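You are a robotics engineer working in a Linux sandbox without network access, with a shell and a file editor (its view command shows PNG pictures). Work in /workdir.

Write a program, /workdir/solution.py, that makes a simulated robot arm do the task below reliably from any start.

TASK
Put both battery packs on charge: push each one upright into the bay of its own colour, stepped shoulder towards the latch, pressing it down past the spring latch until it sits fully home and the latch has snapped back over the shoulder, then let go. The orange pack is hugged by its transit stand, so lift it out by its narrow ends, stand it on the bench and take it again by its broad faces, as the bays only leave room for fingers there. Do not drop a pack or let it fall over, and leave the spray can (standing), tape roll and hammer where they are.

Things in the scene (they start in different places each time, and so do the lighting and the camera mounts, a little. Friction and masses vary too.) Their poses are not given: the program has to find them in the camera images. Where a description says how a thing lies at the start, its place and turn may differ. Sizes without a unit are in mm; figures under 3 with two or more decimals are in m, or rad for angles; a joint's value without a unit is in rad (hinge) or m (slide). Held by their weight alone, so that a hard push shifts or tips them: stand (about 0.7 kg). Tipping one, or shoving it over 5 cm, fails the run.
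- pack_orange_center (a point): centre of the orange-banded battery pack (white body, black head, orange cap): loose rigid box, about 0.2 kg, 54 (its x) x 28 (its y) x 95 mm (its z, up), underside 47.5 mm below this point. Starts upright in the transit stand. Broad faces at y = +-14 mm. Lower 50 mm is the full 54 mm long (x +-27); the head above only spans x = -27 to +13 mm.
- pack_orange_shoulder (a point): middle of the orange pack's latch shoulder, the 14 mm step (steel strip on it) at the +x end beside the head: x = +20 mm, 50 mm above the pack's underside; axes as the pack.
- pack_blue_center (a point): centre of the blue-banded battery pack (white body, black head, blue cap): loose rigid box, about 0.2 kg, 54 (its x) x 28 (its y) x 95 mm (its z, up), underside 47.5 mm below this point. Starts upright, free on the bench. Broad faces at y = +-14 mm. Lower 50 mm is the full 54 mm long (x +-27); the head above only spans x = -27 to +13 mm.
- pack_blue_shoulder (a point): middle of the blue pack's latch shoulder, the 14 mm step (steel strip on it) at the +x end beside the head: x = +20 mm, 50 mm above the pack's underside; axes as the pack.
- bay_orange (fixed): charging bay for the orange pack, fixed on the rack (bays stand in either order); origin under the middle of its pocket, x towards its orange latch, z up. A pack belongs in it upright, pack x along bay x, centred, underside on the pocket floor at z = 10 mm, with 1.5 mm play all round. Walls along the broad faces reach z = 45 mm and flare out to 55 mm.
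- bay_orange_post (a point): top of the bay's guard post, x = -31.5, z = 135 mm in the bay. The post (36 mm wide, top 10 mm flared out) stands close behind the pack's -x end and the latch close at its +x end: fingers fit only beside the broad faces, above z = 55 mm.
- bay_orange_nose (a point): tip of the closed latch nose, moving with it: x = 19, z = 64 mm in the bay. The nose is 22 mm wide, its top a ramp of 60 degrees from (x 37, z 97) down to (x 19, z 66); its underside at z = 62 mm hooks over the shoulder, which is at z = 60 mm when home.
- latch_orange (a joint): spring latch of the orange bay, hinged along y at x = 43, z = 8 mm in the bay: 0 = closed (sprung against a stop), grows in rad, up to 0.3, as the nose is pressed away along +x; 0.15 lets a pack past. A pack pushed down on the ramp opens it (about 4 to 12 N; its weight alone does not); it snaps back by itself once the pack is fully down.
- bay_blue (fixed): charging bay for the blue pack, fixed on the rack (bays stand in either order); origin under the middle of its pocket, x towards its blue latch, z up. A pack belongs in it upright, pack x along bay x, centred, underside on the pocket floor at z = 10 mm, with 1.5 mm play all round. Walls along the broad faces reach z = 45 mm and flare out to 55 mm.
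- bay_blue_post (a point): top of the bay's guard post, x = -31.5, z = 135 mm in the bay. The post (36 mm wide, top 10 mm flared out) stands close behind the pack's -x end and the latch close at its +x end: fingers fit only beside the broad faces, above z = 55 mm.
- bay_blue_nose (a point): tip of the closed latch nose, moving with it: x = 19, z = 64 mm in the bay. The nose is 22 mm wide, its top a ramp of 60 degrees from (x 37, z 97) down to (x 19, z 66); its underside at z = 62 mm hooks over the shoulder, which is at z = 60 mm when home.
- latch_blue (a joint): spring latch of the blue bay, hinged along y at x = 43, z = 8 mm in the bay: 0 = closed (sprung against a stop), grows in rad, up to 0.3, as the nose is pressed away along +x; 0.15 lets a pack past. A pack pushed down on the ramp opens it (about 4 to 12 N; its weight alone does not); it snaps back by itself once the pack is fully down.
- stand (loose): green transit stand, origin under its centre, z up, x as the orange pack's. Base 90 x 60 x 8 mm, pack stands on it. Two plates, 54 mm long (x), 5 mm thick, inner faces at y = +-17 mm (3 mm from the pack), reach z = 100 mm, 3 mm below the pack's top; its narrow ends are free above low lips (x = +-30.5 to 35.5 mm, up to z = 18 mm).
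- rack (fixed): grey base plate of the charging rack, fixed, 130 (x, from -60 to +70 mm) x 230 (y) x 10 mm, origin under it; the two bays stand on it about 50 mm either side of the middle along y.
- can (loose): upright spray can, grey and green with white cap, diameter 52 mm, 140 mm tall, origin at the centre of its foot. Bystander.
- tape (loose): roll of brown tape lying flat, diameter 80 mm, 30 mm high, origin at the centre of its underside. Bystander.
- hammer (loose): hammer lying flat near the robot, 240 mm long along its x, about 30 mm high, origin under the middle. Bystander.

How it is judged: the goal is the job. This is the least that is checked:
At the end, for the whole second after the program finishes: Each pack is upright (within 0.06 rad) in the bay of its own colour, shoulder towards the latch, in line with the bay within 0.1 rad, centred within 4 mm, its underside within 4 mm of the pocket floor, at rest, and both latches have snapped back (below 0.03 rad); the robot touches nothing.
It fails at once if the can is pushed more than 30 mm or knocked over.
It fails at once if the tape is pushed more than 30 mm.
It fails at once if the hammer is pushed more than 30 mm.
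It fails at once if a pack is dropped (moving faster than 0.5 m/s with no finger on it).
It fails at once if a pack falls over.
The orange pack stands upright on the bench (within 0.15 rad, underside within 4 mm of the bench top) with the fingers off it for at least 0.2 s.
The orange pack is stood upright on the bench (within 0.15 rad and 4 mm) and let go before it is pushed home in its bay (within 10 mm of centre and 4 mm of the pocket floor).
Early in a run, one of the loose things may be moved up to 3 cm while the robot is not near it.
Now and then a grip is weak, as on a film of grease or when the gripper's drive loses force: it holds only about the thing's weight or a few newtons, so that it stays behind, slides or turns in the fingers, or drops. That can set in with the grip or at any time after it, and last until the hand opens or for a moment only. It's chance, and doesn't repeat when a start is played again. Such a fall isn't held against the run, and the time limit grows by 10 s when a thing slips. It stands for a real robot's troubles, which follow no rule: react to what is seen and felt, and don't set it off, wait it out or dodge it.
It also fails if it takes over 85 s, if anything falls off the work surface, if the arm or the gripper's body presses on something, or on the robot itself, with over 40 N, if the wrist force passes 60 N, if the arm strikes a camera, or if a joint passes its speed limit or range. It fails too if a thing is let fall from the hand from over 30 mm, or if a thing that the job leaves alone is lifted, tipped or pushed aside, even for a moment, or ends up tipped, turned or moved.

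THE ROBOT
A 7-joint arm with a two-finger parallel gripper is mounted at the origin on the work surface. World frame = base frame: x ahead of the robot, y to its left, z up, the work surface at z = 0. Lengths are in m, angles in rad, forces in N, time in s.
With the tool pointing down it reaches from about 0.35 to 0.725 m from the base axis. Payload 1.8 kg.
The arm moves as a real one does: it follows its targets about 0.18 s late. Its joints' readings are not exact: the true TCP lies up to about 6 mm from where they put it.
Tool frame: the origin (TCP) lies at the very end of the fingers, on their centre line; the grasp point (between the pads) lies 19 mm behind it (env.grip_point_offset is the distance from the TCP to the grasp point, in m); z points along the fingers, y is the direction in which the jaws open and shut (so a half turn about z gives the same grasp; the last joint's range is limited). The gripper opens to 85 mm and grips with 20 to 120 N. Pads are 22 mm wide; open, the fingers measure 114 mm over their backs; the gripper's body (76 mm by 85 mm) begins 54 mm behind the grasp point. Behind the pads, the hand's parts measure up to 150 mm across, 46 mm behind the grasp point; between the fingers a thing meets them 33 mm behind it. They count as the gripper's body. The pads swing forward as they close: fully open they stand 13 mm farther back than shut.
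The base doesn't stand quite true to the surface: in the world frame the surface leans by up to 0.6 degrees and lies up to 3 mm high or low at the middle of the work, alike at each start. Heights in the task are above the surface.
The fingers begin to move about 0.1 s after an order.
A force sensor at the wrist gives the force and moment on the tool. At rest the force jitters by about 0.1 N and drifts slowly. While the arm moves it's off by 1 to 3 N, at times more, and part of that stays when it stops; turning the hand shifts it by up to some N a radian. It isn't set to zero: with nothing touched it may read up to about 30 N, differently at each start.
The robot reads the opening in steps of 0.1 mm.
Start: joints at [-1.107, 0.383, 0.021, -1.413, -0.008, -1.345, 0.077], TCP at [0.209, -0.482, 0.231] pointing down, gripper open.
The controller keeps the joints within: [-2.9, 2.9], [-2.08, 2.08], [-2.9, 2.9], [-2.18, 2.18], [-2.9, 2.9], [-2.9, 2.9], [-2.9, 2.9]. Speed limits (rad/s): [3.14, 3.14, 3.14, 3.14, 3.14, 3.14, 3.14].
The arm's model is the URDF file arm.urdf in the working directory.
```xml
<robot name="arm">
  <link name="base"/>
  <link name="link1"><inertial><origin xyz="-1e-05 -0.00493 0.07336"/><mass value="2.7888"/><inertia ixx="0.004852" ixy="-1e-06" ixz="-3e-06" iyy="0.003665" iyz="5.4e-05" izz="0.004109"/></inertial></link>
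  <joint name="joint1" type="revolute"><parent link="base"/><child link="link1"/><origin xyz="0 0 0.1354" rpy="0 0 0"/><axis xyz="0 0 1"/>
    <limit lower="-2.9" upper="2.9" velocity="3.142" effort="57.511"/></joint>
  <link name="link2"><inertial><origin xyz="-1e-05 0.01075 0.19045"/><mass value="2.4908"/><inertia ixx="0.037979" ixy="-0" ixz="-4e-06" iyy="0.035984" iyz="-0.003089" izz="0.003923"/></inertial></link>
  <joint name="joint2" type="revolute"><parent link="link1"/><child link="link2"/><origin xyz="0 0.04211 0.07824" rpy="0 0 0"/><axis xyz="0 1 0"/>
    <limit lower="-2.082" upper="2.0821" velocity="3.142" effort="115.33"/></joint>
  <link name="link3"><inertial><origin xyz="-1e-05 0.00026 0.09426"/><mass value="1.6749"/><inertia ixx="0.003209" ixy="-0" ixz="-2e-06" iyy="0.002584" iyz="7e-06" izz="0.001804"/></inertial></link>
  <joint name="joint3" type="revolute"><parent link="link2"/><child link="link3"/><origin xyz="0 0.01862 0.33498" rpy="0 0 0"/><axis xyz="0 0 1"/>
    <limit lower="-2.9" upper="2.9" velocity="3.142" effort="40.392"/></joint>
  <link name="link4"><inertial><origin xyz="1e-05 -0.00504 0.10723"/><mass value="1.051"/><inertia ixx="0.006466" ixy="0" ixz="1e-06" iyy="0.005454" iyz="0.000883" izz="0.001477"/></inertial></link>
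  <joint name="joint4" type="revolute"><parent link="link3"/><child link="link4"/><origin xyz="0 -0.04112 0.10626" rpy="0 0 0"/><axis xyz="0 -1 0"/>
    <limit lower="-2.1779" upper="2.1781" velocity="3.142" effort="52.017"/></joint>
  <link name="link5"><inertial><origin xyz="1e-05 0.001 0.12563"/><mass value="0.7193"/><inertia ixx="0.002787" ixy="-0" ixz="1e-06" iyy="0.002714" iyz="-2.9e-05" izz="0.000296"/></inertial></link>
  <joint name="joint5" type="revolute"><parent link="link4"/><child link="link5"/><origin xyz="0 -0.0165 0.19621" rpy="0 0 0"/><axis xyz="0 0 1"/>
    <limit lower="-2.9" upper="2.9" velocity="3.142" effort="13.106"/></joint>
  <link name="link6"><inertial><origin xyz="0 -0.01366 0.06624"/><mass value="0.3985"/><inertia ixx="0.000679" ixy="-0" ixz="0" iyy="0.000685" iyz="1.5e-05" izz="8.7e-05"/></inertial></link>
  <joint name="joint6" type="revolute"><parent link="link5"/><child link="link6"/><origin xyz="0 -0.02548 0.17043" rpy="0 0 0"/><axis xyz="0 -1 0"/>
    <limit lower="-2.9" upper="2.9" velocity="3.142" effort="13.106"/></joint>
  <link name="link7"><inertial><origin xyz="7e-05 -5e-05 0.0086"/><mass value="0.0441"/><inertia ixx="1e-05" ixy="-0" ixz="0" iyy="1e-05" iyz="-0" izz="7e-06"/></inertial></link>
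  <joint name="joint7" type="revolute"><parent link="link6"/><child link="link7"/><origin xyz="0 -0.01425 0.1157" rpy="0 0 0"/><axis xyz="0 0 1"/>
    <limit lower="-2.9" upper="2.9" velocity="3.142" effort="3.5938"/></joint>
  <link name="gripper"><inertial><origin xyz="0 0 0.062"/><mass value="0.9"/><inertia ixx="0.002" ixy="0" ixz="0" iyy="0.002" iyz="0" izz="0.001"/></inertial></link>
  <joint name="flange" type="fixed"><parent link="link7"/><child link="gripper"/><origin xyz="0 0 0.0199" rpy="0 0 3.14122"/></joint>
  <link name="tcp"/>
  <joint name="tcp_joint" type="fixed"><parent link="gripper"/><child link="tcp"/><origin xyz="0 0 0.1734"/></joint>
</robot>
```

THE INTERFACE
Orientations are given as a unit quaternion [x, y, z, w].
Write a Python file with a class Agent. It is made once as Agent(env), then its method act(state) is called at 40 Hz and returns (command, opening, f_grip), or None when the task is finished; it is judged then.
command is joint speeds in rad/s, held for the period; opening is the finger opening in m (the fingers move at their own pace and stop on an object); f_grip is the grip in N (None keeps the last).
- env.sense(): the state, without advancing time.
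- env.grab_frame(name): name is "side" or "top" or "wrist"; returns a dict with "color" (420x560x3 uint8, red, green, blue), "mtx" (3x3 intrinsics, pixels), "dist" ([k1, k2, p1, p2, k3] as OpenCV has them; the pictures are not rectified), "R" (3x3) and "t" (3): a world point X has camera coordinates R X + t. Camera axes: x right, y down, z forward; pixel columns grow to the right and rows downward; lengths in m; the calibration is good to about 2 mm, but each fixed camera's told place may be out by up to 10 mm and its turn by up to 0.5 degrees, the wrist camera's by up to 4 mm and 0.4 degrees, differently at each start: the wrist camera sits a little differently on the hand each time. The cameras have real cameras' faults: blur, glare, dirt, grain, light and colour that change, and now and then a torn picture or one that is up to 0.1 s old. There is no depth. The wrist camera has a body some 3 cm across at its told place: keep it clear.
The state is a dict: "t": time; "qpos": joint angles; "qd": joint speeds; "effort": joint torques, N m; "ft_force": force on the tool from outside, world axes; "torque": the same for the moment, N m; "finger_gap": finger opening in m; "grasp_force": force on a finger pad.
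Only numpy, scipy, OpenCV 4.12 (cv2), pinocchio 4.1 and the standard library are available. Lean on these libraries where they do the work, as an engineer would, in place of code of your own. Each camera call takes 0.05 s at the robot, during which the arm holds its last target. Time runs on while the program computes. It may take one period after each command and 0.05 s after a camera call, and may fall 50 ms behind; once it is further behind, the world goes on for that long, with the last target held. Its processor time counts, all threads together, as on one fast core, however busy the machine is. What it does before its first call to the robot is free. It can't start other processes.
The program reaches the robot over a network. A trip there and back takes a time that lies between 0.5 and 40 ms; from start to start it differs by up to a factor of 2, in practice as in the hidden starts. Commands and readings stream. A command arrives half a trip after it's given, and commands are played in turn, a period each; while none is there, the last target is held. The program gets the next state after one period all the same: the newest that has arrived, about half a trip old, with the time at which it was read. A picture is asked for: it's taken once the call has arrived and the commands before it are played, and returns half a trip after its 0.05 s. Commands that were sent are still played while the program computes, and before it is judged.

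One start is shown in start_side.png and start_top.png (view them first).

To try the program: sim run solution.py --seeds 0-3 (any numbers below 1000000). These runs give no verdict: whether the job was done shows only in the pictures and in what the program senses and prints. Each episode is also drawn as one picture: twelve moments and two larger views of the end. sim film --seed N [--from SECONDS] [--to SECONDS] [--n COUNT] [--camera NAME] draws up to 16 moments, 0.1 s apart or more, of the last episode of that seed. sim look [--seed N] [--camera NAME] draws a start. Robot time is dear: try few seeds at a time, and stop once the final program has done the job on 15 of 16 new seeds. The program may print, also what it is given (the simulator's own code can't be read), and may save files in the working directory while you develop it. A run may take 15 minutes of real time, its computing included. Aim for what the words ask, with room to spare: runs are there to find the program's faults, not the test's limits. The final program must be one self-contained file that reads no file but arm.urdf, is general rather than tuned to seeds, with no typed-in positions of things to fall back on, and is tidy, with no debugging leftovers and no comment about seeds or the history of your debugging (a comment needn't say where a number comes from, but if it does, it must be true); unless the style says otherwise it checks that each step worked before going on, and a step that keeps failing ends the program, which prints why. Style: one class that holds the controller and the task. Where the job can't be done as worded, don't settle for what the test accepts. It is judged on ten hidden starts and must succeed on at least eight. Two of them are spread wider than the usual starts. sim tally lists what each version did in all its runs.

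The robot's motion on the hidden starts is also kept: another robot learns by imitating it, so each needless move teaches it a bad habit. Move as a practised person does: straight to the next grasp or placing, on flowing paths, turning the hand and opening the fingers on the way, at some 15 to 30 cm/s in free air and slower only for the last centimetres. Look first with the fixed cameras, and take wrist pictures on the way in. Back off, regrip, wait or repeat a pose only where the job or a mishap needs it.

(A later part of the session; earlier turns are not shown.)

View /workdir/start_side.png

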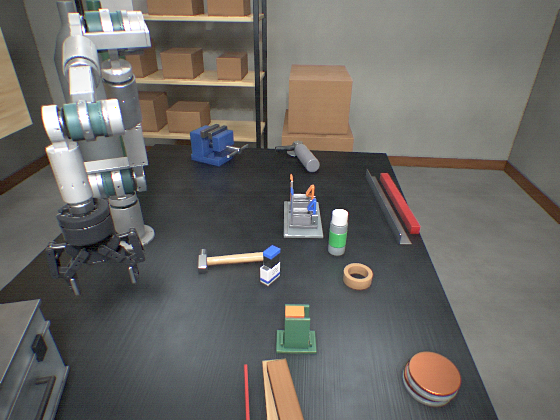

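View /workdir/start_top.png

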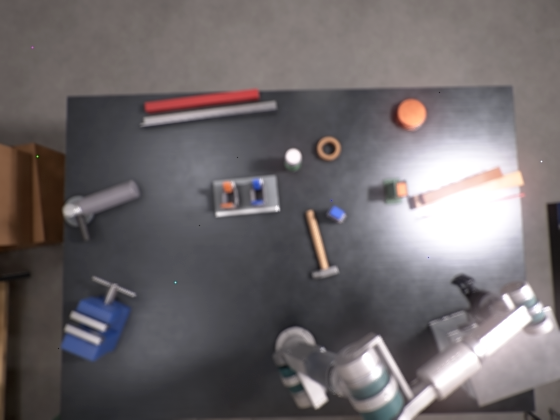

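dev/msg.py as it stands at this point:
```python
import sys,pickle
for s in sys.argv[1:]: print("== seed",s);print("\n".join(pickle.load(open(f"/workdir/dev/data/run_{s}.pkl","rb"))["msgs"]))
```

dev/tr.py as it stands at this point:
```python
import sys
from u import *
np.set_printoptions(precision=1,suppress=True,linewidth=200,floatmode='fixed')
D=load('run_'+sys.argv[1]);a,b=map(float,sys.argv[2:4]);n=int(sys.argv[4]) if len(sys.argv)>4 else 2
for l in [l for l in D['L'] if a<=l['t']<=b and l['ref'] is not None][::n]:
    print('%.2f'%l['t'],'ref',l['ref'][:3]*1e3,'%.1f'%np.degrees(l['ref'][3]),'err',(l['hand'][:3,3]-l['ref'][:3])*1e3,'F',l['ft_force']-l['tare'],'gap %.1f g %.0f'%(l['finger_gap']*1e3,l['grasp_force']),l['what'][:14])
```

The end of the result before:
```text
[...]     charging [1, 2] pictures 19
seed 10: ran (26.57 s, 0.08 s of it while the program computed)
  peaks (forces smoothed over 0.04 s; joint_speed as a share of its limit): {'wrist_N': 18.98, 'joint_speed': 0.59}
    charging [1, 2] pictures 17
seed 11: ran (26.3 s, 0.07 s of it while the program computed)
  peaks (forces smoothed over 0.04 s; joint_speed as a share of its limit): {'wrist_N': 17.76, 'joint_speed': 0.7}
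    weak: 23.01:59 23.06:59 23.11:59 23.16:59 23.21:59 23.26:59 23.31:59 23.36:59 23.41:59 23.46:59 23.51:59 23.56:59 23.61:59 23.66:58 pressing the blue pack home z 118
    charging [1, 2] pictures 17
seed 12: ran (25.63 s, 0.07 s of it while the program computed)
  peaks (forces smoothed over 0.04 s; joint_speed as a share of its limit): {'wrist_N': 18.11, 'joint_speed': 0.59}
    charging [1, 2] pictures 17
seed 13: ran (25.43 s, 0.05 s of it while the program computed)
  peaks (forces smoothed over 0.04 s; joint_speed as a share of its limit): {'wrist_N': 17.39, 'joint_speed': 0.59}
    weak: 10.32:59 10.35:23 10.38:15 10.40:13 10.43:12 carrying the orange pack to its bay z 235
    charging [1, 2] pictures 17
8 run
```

```bash
cd /workdir/dev; python3 msg.py 11 13 9 10; python3 tr.py 13 10.2 10.9 1; python3 tr.py 11 21.5 24.2 4; cd ..; python3 - <<'E'
import cv2,glob,numpy as np
ims=[cv2.imread(sorted(glob.glob(f'/workdir/pics/film_*_{s}.png'),key=lambda f:int(f.split('_')[1]))[-1])[675:,:] for s in range(6,14)]
cv2.imwrite('dev/o.png',np.vstack([np.hstack([cv2.resize(i,None,fx=.8,fy=.8) for i in ims[k:k+2]]) for k in range(0,8,2)]))
E
```

View /workdir/dev/o.png

```text
== seed 11
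1.44 reaching for the orange pack
2.34   fit 3 stand q=0.93 [470.4, -356.4, 6.1, 0.6, 0.3, 11.6] give 0.0000 off 135.9 z 188
2.45   fit 3 stand q=0.62 [457.8, -359.1, 6.4, -0.6, 0.4, -168.5] give 0.0000 off 105.3 z 181
2.92   fit 4 stand q=0.96 [470.5, -357.8, 7.7, 0.4, 1.2, 11.6] give 0.0000 off 7.7 z 153
3.91 closing the fingers
4.23 standing the orange pack on the bench
6.11   fit 5 orange(hand) q=0.97 [-1.2, 6.7, -66.6, 0.1, -0.0, 89.8] give 0.0000 off 80.7 z 148
7.61 letting go
7.81 changing the grip on the orange pack
8.98   fit 6 orange q=0.98 [435.6, -9.4, -2.5, -0.5, 0.9, -14.6] give 0.0000 off 11.8 z 59
9.37 closing the fingers
9.69 carrying the orange pack to its bay
10.99   fit 7 orange(hand) q=0.88 [1.7, -0.2, -63.8, -0.0, 0.6, -0.1] give 0.0000 off 134.2 z 254
11.10   fit 7 orange(hand) q=0.88 [1.7, -0.2, -63.8, -0.0, 0.6, -0.1] give 0.0000 off 99.5 z 255
11.12   fit 7 rack q=0.87 [474.5, 214.0, 6.4, -0.3, 0.6, -13.0] give 0.0012 off 92.8 z 255
11.62   fit 8 orange(hand) q=0.94 [2.0, -0.3, -62.7, -0.1, 0.9, -0.1] give 0.0000 off 7.6 z 247
11.73   fit 8 rack q=0.92 [476.3, 212.9, 7.7, -0.4, -0.0, -13.6] give -0.0004 off 3.1 z 240
11.73 pressing the orange pack home
14.48   fit 9 orange(hand) q=0.89 [0.6, -0.3, -63.6, -0.1, 1.5, -0.0] give 0.0000 off 2.1 z 79
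14.48   fit 9 other q=0.86 [488.3, 263.9, 7.4, -0.4, -0.0, -13.6] give 0.0024 off 2.1 z 79
14.48 letting go
15.28 reaching for the blue pack
17.26   fit 12 blue q=1.00 [535.1, -82.7, -1.4, 0.1, 0.1, 157.0] give 0.0000 off 39.5 z 152
17.36   fit 12 blue q=0.74 [548.9, -88.7, -2.4, -0.1, -0.4, -22.9] give 0.0000 off 18.4 z 148
17.51   fit 13 blue q=1.00 [534.4, -83.2, -0.3, -0.0, 0.0, 155.7] give 0.0000 off 7.6 z 142
18.49 closing the fingers
18.82 carrying the blue pack to its bay
20.52   fit 14 blue(hand) q=0.95 [0.8, -0.1, -67.0, -0.0, -0.8, -0.0] give 0.0000 off 135.3 z 252
20.62   fit 14 rack q=0.85 [477.0, 215.3, 8.2, -0.0, 0.3, -14.2] give 0.0004 off 111.0 z 252
21.18   fit 15 blue(hand) q=0.91 [1.0, -0.4, -66.7, 0.0, -0.7, -0.1] give 0.0000 off 7.3 z 253
21.28   fit 15 rack q=0.84 [475.4, 212.9, 8.2, -0.3, 0.1, -13.6] give -0.0004 off 4.5 z 247
21.31 pressing the blue pack home
23.96   fit 16 blue(hand) q=0.90 [0.6, -0.2, -68.1, -0.0, 0.5, -0.2] give 0.0000 off 2.2 z 85
23.96   fit 16 other q=0.90 [464.0, 164.4, 8.0, -0.4, 0.1, -13.5] give 0.0150 off 2.2 z 85
23.96 letting go
24.24 leaving
24.97 mount [4.1, -1.5, 0.0, 0.0, 0.0, 0.0] half spacing 50.779
== seed 13
1.11 reaching for the orange pack
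2.31   fit 3 stand q=0.89 [436.6, -270.6, 8.1, 0.8, -0.1, 0.8] give 0.0000 off 75.8 z 175
2.42   fit 3 stand q=0.53 [422.4, -270.4, 6.8, -0.7, 0.0, -178.9] give 0.0000 off 45.9 z 168
2.67   fit 4 stand q=0.92 [437.1, -270.8, 7.2, 0.3, 0.7, 1.0] give 0.0000 off 6.7 z 156
3.65 closing the fingers
3.98 standing the orange pack on the bench
5.65   fit 5 orange(hand) q=0.95 [-0.9, 6.8, -65.2, -0.4, 0.0, 89.9] give 0.0000 off 80.8 z 156
7.13 letting go
7.33 changing the grip on the orange pack
8.53   fit 6 orange q=0.93 [461.6, 26.2, -1.5, -0.5, 0.8, -6.0] give 0.0000 off 10.9 z 60
8.97 closing the fingers
9.29 carrying the orange pack to its bay
10.22   fit 7 orange(hand) q=0.88 [1.5, 0.0, -64.2, -0.1, 0.7, 0.0] give 0.0000 off 139.4 z 212
10.32   fit 7 orange(hand) q=0.88 [1.5, 0.0, -64.2, -0.1, 0.7, 0.0] give 0.0000 off 113.6 z 235
10.35   fit 7 rack q=0.93 [496.0, 271.1, 8.4, -0.7, 0.9, -4.8] give 0.0006 off 107.6 z 239
10.85   fit 8 orange(hand) q=0.90 [4.1, 0.3, -65.4, -0.1, -0.6, -0.0] give 0.0000 off 7.1 z 250
10.96   fit 8 rack q=0.88 [497.1, 271.7, 7.1, -0.1, 0.2, -4.7] give -0.0000 off 3.4 z 244
11.03 pressing the orange pack home
13.61   fit 9 orange(hand) q=0.85 [2.7, -0.0, -66.9, -0.1, -0.3, -0.2] give 0.0000 off 2.7 z 83
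13.72   fit 9 orange(hand) q=0.89 [2.6, -0.1, -67.2, -0.1, -0.3, -0.2] give 0.0000 off 2.7 z 83
13.72   fit 9 other q=0.85 [492.9, 223.2, 7.0, -0.2, 0.2, -4.7] give 0.0040 off 2.7 z 83
13.72 letting go
14.51 reaching for the blue pack
15.88   fit 12 blue q=0.86 [605.8, -42.2, -1.0, -0.0, -0.5, -161.0] give 0.0000 off 133.9 z 159
15.99   fit 12 blue q=0.84 [619.2, -37.6, -1.0, 0.0, 0.4, 19.0] give 0.0000 off 106.3 z 156
16.54   fit 13 blue q=0.98 [606.0, -39.5, -2.7, 0.1, 0.0, -161.2] give 0.0000 off 7.9 z 139
16.65   fit 13 blue q=0.98 [618.9, -34.8, -2.5, 0.1, 0.1, 18.7] give 0.0000 off 2.3 z 131
16.65   fit 13 blue q=0.98 [606.0, -39.5, -2.7, 0.1, 0.0, -161.2] give 0.0000 off 2.3 z 131
17.52 closing the fingers
17.85 carrying the blue pack to its bay
19.77   fit 14 blue(hand) q=0.86 [1.5, 0.1, -64.0, 0.0, -1.0, 0.1] give 0.0000 off 88.7 z 253
19.88   fit 14 blue(hand) q=0.86 [1.6, 0.1, -64.3, -0.0, -1.2, 0.0] give 0.0000 off 54.3 z 253
19.91   fit 14 rack q=0.89 [496.4, 271.3, 5.3, -0.3, 0.1, -5.3] give -0.0001 off 46.9 z 253
20.23   fit 15 blue(hand) q=0.88 [1.5, 0.4, -63.5, -0.1, -0.7, -0.0] give 0.0000 off 7.8 z 244
20.34   fit 15 rack q=0.90 [498.1, 272.2, 8.0, -0.5, 0.0, -5.0] give -0.0001 off 1.7 z 236
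20.37 pressing the blue pack home
23.04   fit 16 blue(hand) q=0.83 [2.4, 0.3, -62.9, -0.1, -1.1, -0.1] give 0.0000 off 2.0 z 80
23.15   fit 16 blue(hand) q=0.83 [2.4, 0.3, -62.9, -0.1, -1.1, -0.1] give 0.0000 off 2.0 z 80
23.15   fit 16 other q=0.81 [502.1, 322.2, 7.6, -0.6, 0.0, -5.0] give 0.0015 off 2.0 z 80
23.15 letting go
23.35 leaving
24.10 mount [1.3, -2.4, 2.2, -0.0, -0.0, 0.0] half spacing -49.650
== seed 9
1.04 reaching for the orange pack
2.72   fit 3 stand q=0.87 [597.0, -260.8, 5.8, 0.3, 0.9, -12.1] give 0.0000 off 79.5 z 168
2.83   fit 3 stand q=0.44 [584.0, -258.9, 9.7, -0.7, -0.1, 167.2] give 0.0000 off 47.6 z 163
3.16   fit 4 stand q=0.85 [597.6, -260.9, 4.8, -0.1, 1.1, -12.7] give 0.0000 off 7.1 z 147
4.10 closing the fingers
4.45 standing the orange pack on the bench
5.85   fit 5 orange(hand) q=0.98 [-0.4, 6.3, -65.5, -0.8, 0.1, 89.9] give 0.0000 off 81.5 z 173
7.33 letting go
7.55 changing the grip on the orange pack
8.72   fit 6 orange q=0.96 [586.2, -40.3, -3.2, -0.2, 0.9, 9.9] give 0.0000 off 11.6 z 58
9.12 closing the fingers
9.47 carrying the orange pack to its bay
10.82   fit 7 orange(hand) q=0.89 [1.5, -0.0, -63.9, -0.0, 1.0, 0.0] give 0.0000 off 136.4 z 255
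10.94   fit 7 rack q=0.93 [609.2, 232.5, 8.0, -0.1, -0.1, 6.3] give 0.0009 off 104.2 z 256
11.47   fit 8 orange(hand) q=0.92 [1.6, 0.4, -63.4, -0.1, 1.2, -0.0] give 0.0000 off 6.4 z 250
11.58   fit 8 rack q=0.88 [609.4, 231.7, 7.4, -0.3, -0.0, 6.7] give 0.0006 off 4.0 z 243
11.58 pressing the orange pack home
14.78   fit 9 orange(hand) q=0.78 [-0.1, 0.4, -60.1, -0.2, 1.1, -0.2] give 0.0000 off 2.1 z 75
14.90   fit 9 orange(hand) q=0.80 [-2.6, 0.3, -72.1, -0.2, -1.0, -0.1] give 0.0000 off 2.2 z 74
14.90   fit 9 other q=0.66 [603.3, 284.7, 6.9, -0.3, -0.0, 6.8] give 0.0103 off 2.2 z 74
14.90 letting go
15.67 reaching for the blue pack
17.19   fit 12 blue q=0.72 [494.1, 47.3, -5.9, 0.1, -0.1, 140.1] give 0.0000 off 77.2 z 165
17.33   fit 12 blue q=0.73 [494.0, 47.3, -5.7, 0.2, -0.1, 140.2] give 0.0000 off 41.4 z 157
17.46   fit 12 blue q=0.73 [494.0, 47.3, -5.7, 0.2, -0.1, 140.2] give 0.0000 off 25.7 z 153
17.48   fit 12 blue q=0.73 [508.0, 35.2, -6.5, -0.1, 0.1, -39.9] give 0.0000 off 23.2 z 151
17.48   fit 12 blue q=0.77 [497.4, 44.0, -7.1, 0.0, -0.1, 139.9] give 0.0000 off 23.2 z 151
17.78   fit 13 blue q=0.96 [493.3, 48.7, -1.0, 0.2, -0.2, 140.2] give 0.0000 off 8.0 z 131
17.90   fit 13 blue q=0.63 [504.9, 39.6, -1.9, 0.0, -0.1, -40.3] give 0.0000 off 3.8 z 119
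17.93   fit 14 blue q=0.98 [493.4, 48.7, -1.9, 0.3, -0.3, 139.7] give 0.0000 off 6.8 z 117
18.97 closing the fingers
19.32 carrying the blue pack to its bay
20.87   fit 15 blue(hand) q=0.96 [-0.0, 0.1, -66.0, -0.0, -0.1, 0.0] give 0.0000 off 87.2 z 252
20.99   fit 15 rack q=0.86 [611.0, 233.3, 10.5, 1.3, -0.7, 5.7] give -0.0003 off 61.6 z 252
21.44   fit 16 blue(hand) q=0.95 [0.2, 0.4, -64.3, -0.1, 0.3, -0.0] give 0.0000 off 7.8 z 244
21.57   fit 16 rack q=0.95 [608.8, 231.7, 4.3, 0.5, -0.1, 6.8] give 0.0002 off 3.5 z 235
21.59   fit 17 blue(hand) q=0.96 [0.2, 0.4, -64.4, 0.0, 0.3, 0.1] give 0.0000 off 2.6 z 234
21.71   fit 17 rack q=0.97 [608.4, 231.8, 3.3, 0.3, -0.1, 6.7] give 0.0001 off 1.8 z 229
21.73 pressing the blue pack home
24.16   fit 18 blue(hand) q=0.94 [0.9, 0.6, -64.4, -0.1, -0.1, -0.0] give 0.0000 off 1.1 z 81
24.16   fit 18 other q=0.77 [614.0, 181.0, 3.1, 0.2, -0.1, 6.8] give 0.0052 off 1.1 z 81
24.16 letting go
24.48 leaving
25.20 mount [0.9, -2.0, 2.2, 0.0, 0.0, 0.0] half spacing 51.519
== seed 10
1.09 reaching for the orange pack
2.69   fit 3 stand q=0.90 [551.2, -277.4, 5.9, 0.5, 0.2, -24.5] give 0.0000 off 56.4 z 165
2.80   fit 3 stand q=0.55 [538.6, -271.9, 6.9, -0.6, -0.0, 155.3] give 0.0000 off 28.9 z 160
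3.25   fit 4 stand q=0.90 [550.9, -278.4, 6.4, -0.3, 0.8, -24.4] give 0.0000 off 7.1 z 142
4.11 closing the fingers
4.43 standing the orange pack on the bench
6.23   fit 5 orange(hand) q=0.98 [-0.7, 7.1, -65.6, -0.4, -0.1, 90.1] give 0.0000 off 78.6 z 154
7.68 letting go
7.88 changing the grip on the orange pack
9.06   fit 6 orange q=0.97 [471.0, 46.3, -3.0, -0.4, 0.7, -14.3] give 0.0000 off 11.8 z 59
9.52 closing the fingers
9.84 carrying the orange pack to its bay
10.72   fit 7 orange(hand) q=0.91 [1.4, 0.3, -64.4, 0.3, 0.5, 0.1] give 0.0000 off 122.1 z 200
10.82   fit 7 rack q=0.98 [579.1, 219.4, 7.9, -0.1, 0.4, -12.5] give 0.0037 off 105.5 z 225
11.40   fit 8 orange(hand) q=0.92 [1.5, 0.2, -64.2, 0.3, 0.5, 0.1] give 0.0000 off 7.1 z 248
11.51   fit 8 rack q=1.00 [579.6, 219.4, 6.5, -0.2, 0.2, -12.7] give -0.0001 off 3.4 z 240
11.51 pressing the orange pack home
14.38   fit 9 orange(hand) q=0.92 [0.6, 0.3, -64.3, 0.3, 1.0, 0.1] give 0.0000 off 1.5 z 79
14.38   fit 9 other q=0.94 [569.7, 174.2, 6.3, -0.3, 0.3, -12.7] give 0.0056 off 1.5 z 79
14.38 letting go
15.16 reaching for the blue pack
16.51   fit 12 blue q=0.60 [602.0, -208.1, 1.6, -0.0, 0.3, -101.6] give 0.0000 off 135.5 z 158
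16.67   fit 12 blue q=0.94 [600.7, -214.0, 3.5, -0.1, -0.3, -101.6] give 0.0000 off 85.9 z 154
16.69   fit 12 blue q=0.82 [603.7, -200.4, 3.3, -0.0, 0.3, 78.3] give 0.0000 off 77.9 z 154
17.24   fit 13 blue q=0.89 [600.8, -211.7, 0.0, -0.1, 0.3, -101.2] give 0.0000 off 7.3 z 139
18.18 closing the fingers
18.50 carrying the blue pack to its bay
20.68   fit 14 blue(hand) q=0.98 [0.7, -0.8, -67.9, -0.1, -0.2, -0.0] give 0.0000 off 129.3 z 251
20.78   fit 14 rack q=0.97 [579.5, 219.1, 5.5, -0.1, 0.3, -12.7] give 0.0002 off 96.3 z 251
21.26   fit 15 blue(hand) q=0.98 [0.8, -0.5, -67.3, -0.1, -0.1, 0.1] give 0.0000 off 7.2 z 250
21.37   fit 15 rack q=0.99 [579.7, 219.9, 6.3, 0.0, 0.5, -12.4] give -0.0006 off 4.0 z 244
21.37 pressing the blue pack home
24.24   fit 16 blue(hand) q=0.95 [-0.8, -1.1, -67.6, -0.1, 0.8, 0.1] give 0.0000 off 2.0 z 82
24.24   fit 16 other q=0.96 [589.9, 265.5, 6.1, 0.0, 0.5, -12.4] give 0.0137 off 2.0 z 82
24.24 letting go
24.52 leaving
25.24 mount [3.3, 2.1, -0.8, 0.0, 0.0, 0.0] half spacing -46.829
10.22 ref [479.3 157.9 252.4] -6.0 err [ -8.7 -59.5 -40.2] F [ 2.2 -1.4 -5.0] gap 26.8 g 81 carrying the o
10.32 ref [480.3 164.8 253.2] -6.0 err [ -5.5 -40.8 -18.3] F [-2.1 -3.9 -1.2] gap 27.2 g 59 carrying the o
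10.35 ref [481.8 171.6 253.7] -5.8 err [ -5.8 -41.8 -15.2] F [ 0.1 -4.3 -0.7] gap 27.7 g 24 carrying the o
10.38 ref [483.1 177.9 254.1] -5.5 err [ -6.2 -42.1 -12.7] F [ 0.6 -3.4 -2.9] gap 27.8 g 16 carrying the o
10.40 ref [484.4 183.9 254.3] -5.4 err [ -7.5 -41.8 -10.7] F [ 1.1 -1.5 -1.7] gap 27.8 g 13 carrying the o
10.43 ref [485.6 189.4 254.5] -5.2 err [ -9.3 -41.5  -9.2] F [-0.6 -1.5 -4.1] gap 27.8 g 13 carrying the o
10.45 ref [486.7 194.6 254.7] -5.1 err [-10.6 -43.0  -7.8] F [-0.2 -0.7 -3.3] gap 26.7 g 83 carrying the o
10.47 ref [487.7 199.4 254.8] -5.0 err [-11.5 -45.8  -6.4] F [-0.9 -2.8 -2.5] gap 26.7 g 84 carrying the o
10.50 ref [488.6 203.7 254.9] -5.0 err [-11.3 -47.6  -5.0] F [-0.5 -4.2 -2.2] gap 26.7 g 84 carrying the o
10.53 ref [489.5 207.7 255.0] -4.9 err [-10.4 -47.7  -3.8] F [-0.2 -4.1 -1.0] gap 26.7 g 84 carrying the o
10.55 ref [490.3 211.2 255.0] -4.9 err [ -9.8 -46.5  -3.1] F [-0.5 -2.8 -1.0] gap 26.7 g 84 carrying the o
10.57 ref [490.9 214.4 255.0] -4.9 err [ -9.2 -45.3  -2.6] F [ 0.7 -2.6 -3.9] gap 26.7 g 84 carrying the o
10.60 ref [491.5 217.0 254.4] -4.9 err [ -8.6 -43.8  -1.2] F [-0.1 -4.9 -3.5] gap 26.7 g 84 carrying the o
10.62 ref [491.9 219.0 253.1] -4.9 err [ -7.8 -40.8   0.6] F [ 2.0 -5.4 -3.3] gap 26.7 g 84 carrying the o
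10.65 ref [492.2 220.5 251.0] -4.8 err [ -7.3 -36.1   2.9] F [-0.2 -3.6 -2.5] gap 26.7 g 84 carrying the o
10.68 ref [492.4 221.5 248.5] -4.8 err [ -7.0 -30.1   5.4] F [-0.1 -1.7 -2.8] gap 26.7 g 84 carrying the o
10.70 ref [492.6 222.1 246.0] -4.8 err [ -6.6 -24.4   7.9] F [ 0.6  0.0 -2.8] gap 26.7 g 84 carrying the o
10.72 ref [492.7 222.6 243.5] -4.8 err [ -5.7 -19.7  10.4] F [ 0.7 -0.5 -4.3] gap 26.7 g 84 carrying the o
10.75 ref [492.8 223.0 241.0] -4.8 err [ -4.9 -15.7  12.9] F [ 1.0 -1.6 -3.9] gap 26.7 g 84 carrying the o
10.78 ref [492.8 223.3 238.5] -4.8 err [ -4.9 -11.3  15.1] F [ 1.2 -0.2 -5.5] gap 26.7 g 84 carrying the o
10.80 ref [492.9 223.5 236.0] -4.8 err [-4.9 -8.1 16.7] F [-0.3  0.3 -3.9] gap 26.7 g 84 carrying the o
10.82 ref [492.9 223.6 233.5] -4.8 err [-4.3 -6.7 18.1] F [ 0.3 -0.8 -4.1] gap 26.7 g 84 carrying the o
10.85 ref [492.9 223.7 231.0] -4.8 err [-3.5 -5.8 19.3] F [ 2.1 -1.1 -3.8] gap 26.7 g 84 carrying the o
21.51 ref [464.0 164.8 211.1] -13.5 err [-0.3  5.8 21.7] F [-1.0 -0.8 -1.3] gap 27.1 g 60 pressing the b
21.61 ref [463.9 164.8 201.1] -13.5 err [ 0.0  2.7 22.7] F [ 0.1 -0.1 -0.6] gap 27.1 g 60 pressing the b
21.71 ref [463.9 164.8 191.1] -13.5 err [ 0.0  1.0 22.9] F [-1.2  0.8 -0.5] gap 27.1 g 60 pressing the b
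21.81 ref [463.8 164.7 181.1] -13.5 err [ 0.4 -0.4 23.0] F [-1.9 -0.4 -0.3] gap 27.1 g 60 pressing the b
21.91 ref [463.8 164.7 171.7] -13.5 err [ 0.6 -1.4 22.4] F [-0.6  2.4 -0.9] gap 27.1 g 60 pressing the b
22.01 ref [463.8 164.6 164.0] -13.5 err [ 0.3 -0.8 20.1] F [-1.9  0.7 -0.2] gap 27.1 g 60 pressing the b
22.11 ref [463.8 164.6 157.7] -13.5 err [-0.0 -0.1 17.1] F [-2.1 -0.1 -0.3] gap 27.1 g 60 pressing the b
22.21 ref [463.8 164.6 151.7] -13.5 err [ 0.0 -0.0 15.1] F [-0.5 -0.2  0.7] gap 27.1 g 60 pressing the b
22.31 ref [463.7 164.6 145.7] -13.5 err [ 0.1  0.1 14.2] F [-0.3  0.7 -0.7] gap 27.1 g 60 pressing the b
22.41 ref [463.7 164.5 139.7] -13.5 err [ 0.2 -0.1 14.0] F [ 0.3  0.3 -0.8] gap 27.1 g 60 pressing the b
22.51 ref [463.7 164.5 133.7] -13.5 err [ 0.2 -0.2 14.3] F [0.2 0.3 2.1] gap 27.1 g 61 pressing the b
22.61 ref [463.7 164.5 127.7] -13.5 err [ 0.8 -0.6 14.7] F [-0.8 -0.1  3.9] gap 27.1 g 61 pressing the b
22.71 ref [463.7 164.5 121.7] -13.5 err [ 0.7 -0.9 13.9] F [ 0.1 -0.8  0.2] gap 27.1 g 60 pressing the b
22.81 ref [463.7 164.4 115.7] -13.5 err [ 0.7 -1.0 13.9] F [ 1.0 -0.2  1.9] gap 27.1 g 60 pressing the b
22.91 ref [463.7 164.4 109.7] -13.5 err [ 0.7 -0.9 13.9] F [ 0.5 -0.8  1.1] gap 27.1 g 60 pressing the b
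23.01 ref [463.7 164.4 103.7] -13.5 err [ 1.0  1.0 14.6] F [0.6 1.6 5.3] gap 27.1 g 60 pressing the b
23.11 ref [463.6 164.4  97.7] -13.5 err [ 0.9  1.1 14.2] F [3.3 1.5 1.4] gap 27.1 g 59 pressing the b
23.21 ref [463.6 164.3  93.0] -13.5 err [ 0.8  1.1 12.9] F [2.9 1.6 1.9] gap 27.1 g 60 pressing the b
23.31 ref [463.6 164.3  89.8] -13.5 err [ 0.8  1.1 10.2] F [4.3 2.5 2.2] gap 27.1 g 60 pressing the b
23.41 ref [463.6 164.3  87.7] -13.5 err [0.7 1.1 7.5] F [4.1 2.9 2.0] gap 27.1 g 60 pressing the b
23.51 ref [463.6 164.4  86.2] -13.5 err [0.3 1.1 5.0] F [ 3.9  3.3 -0.2] gap 27.1 g 59 pressing the b
23.61 ref [463.6 164.4  84.8] -13.5 err [-0.2  1.2  3.8] F [3.3 2.9 2.2] gap 27.1 g 59 pressing the b
23.71 ref [463.6 164.5  83.4] -13.5 err [-1.0  1.4  2.7] F [3.3 3.3 1.3] gap 26.5 g 84 pressing the b
23.81 ref [463.7 164.5  82.0] -13.5 err [-0.8  1.7  3.0] F [3.5 2.6 1.1] gap 26.5 g 84 pressing the b
23.91 ref [463.7 164.5  80.6] -13.5 err [-0.7  1.7  4.3] F [ 0.9  1.9 10.3] gap 26.5 g 86 pressing the b
24.09 ref [463.7 164.5  84.9] -13.5 err [-0.6  1.7 -0.1] F [-0.5  2.3 19.2] gap 26.5 g 87 letting go
24.19 ref [463.7 164.5  84.9] -13.5 err [-0.6  1.8 -0.4] F [-1.0  1.3 12.1] gap 28.1 g 8 letting go
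```

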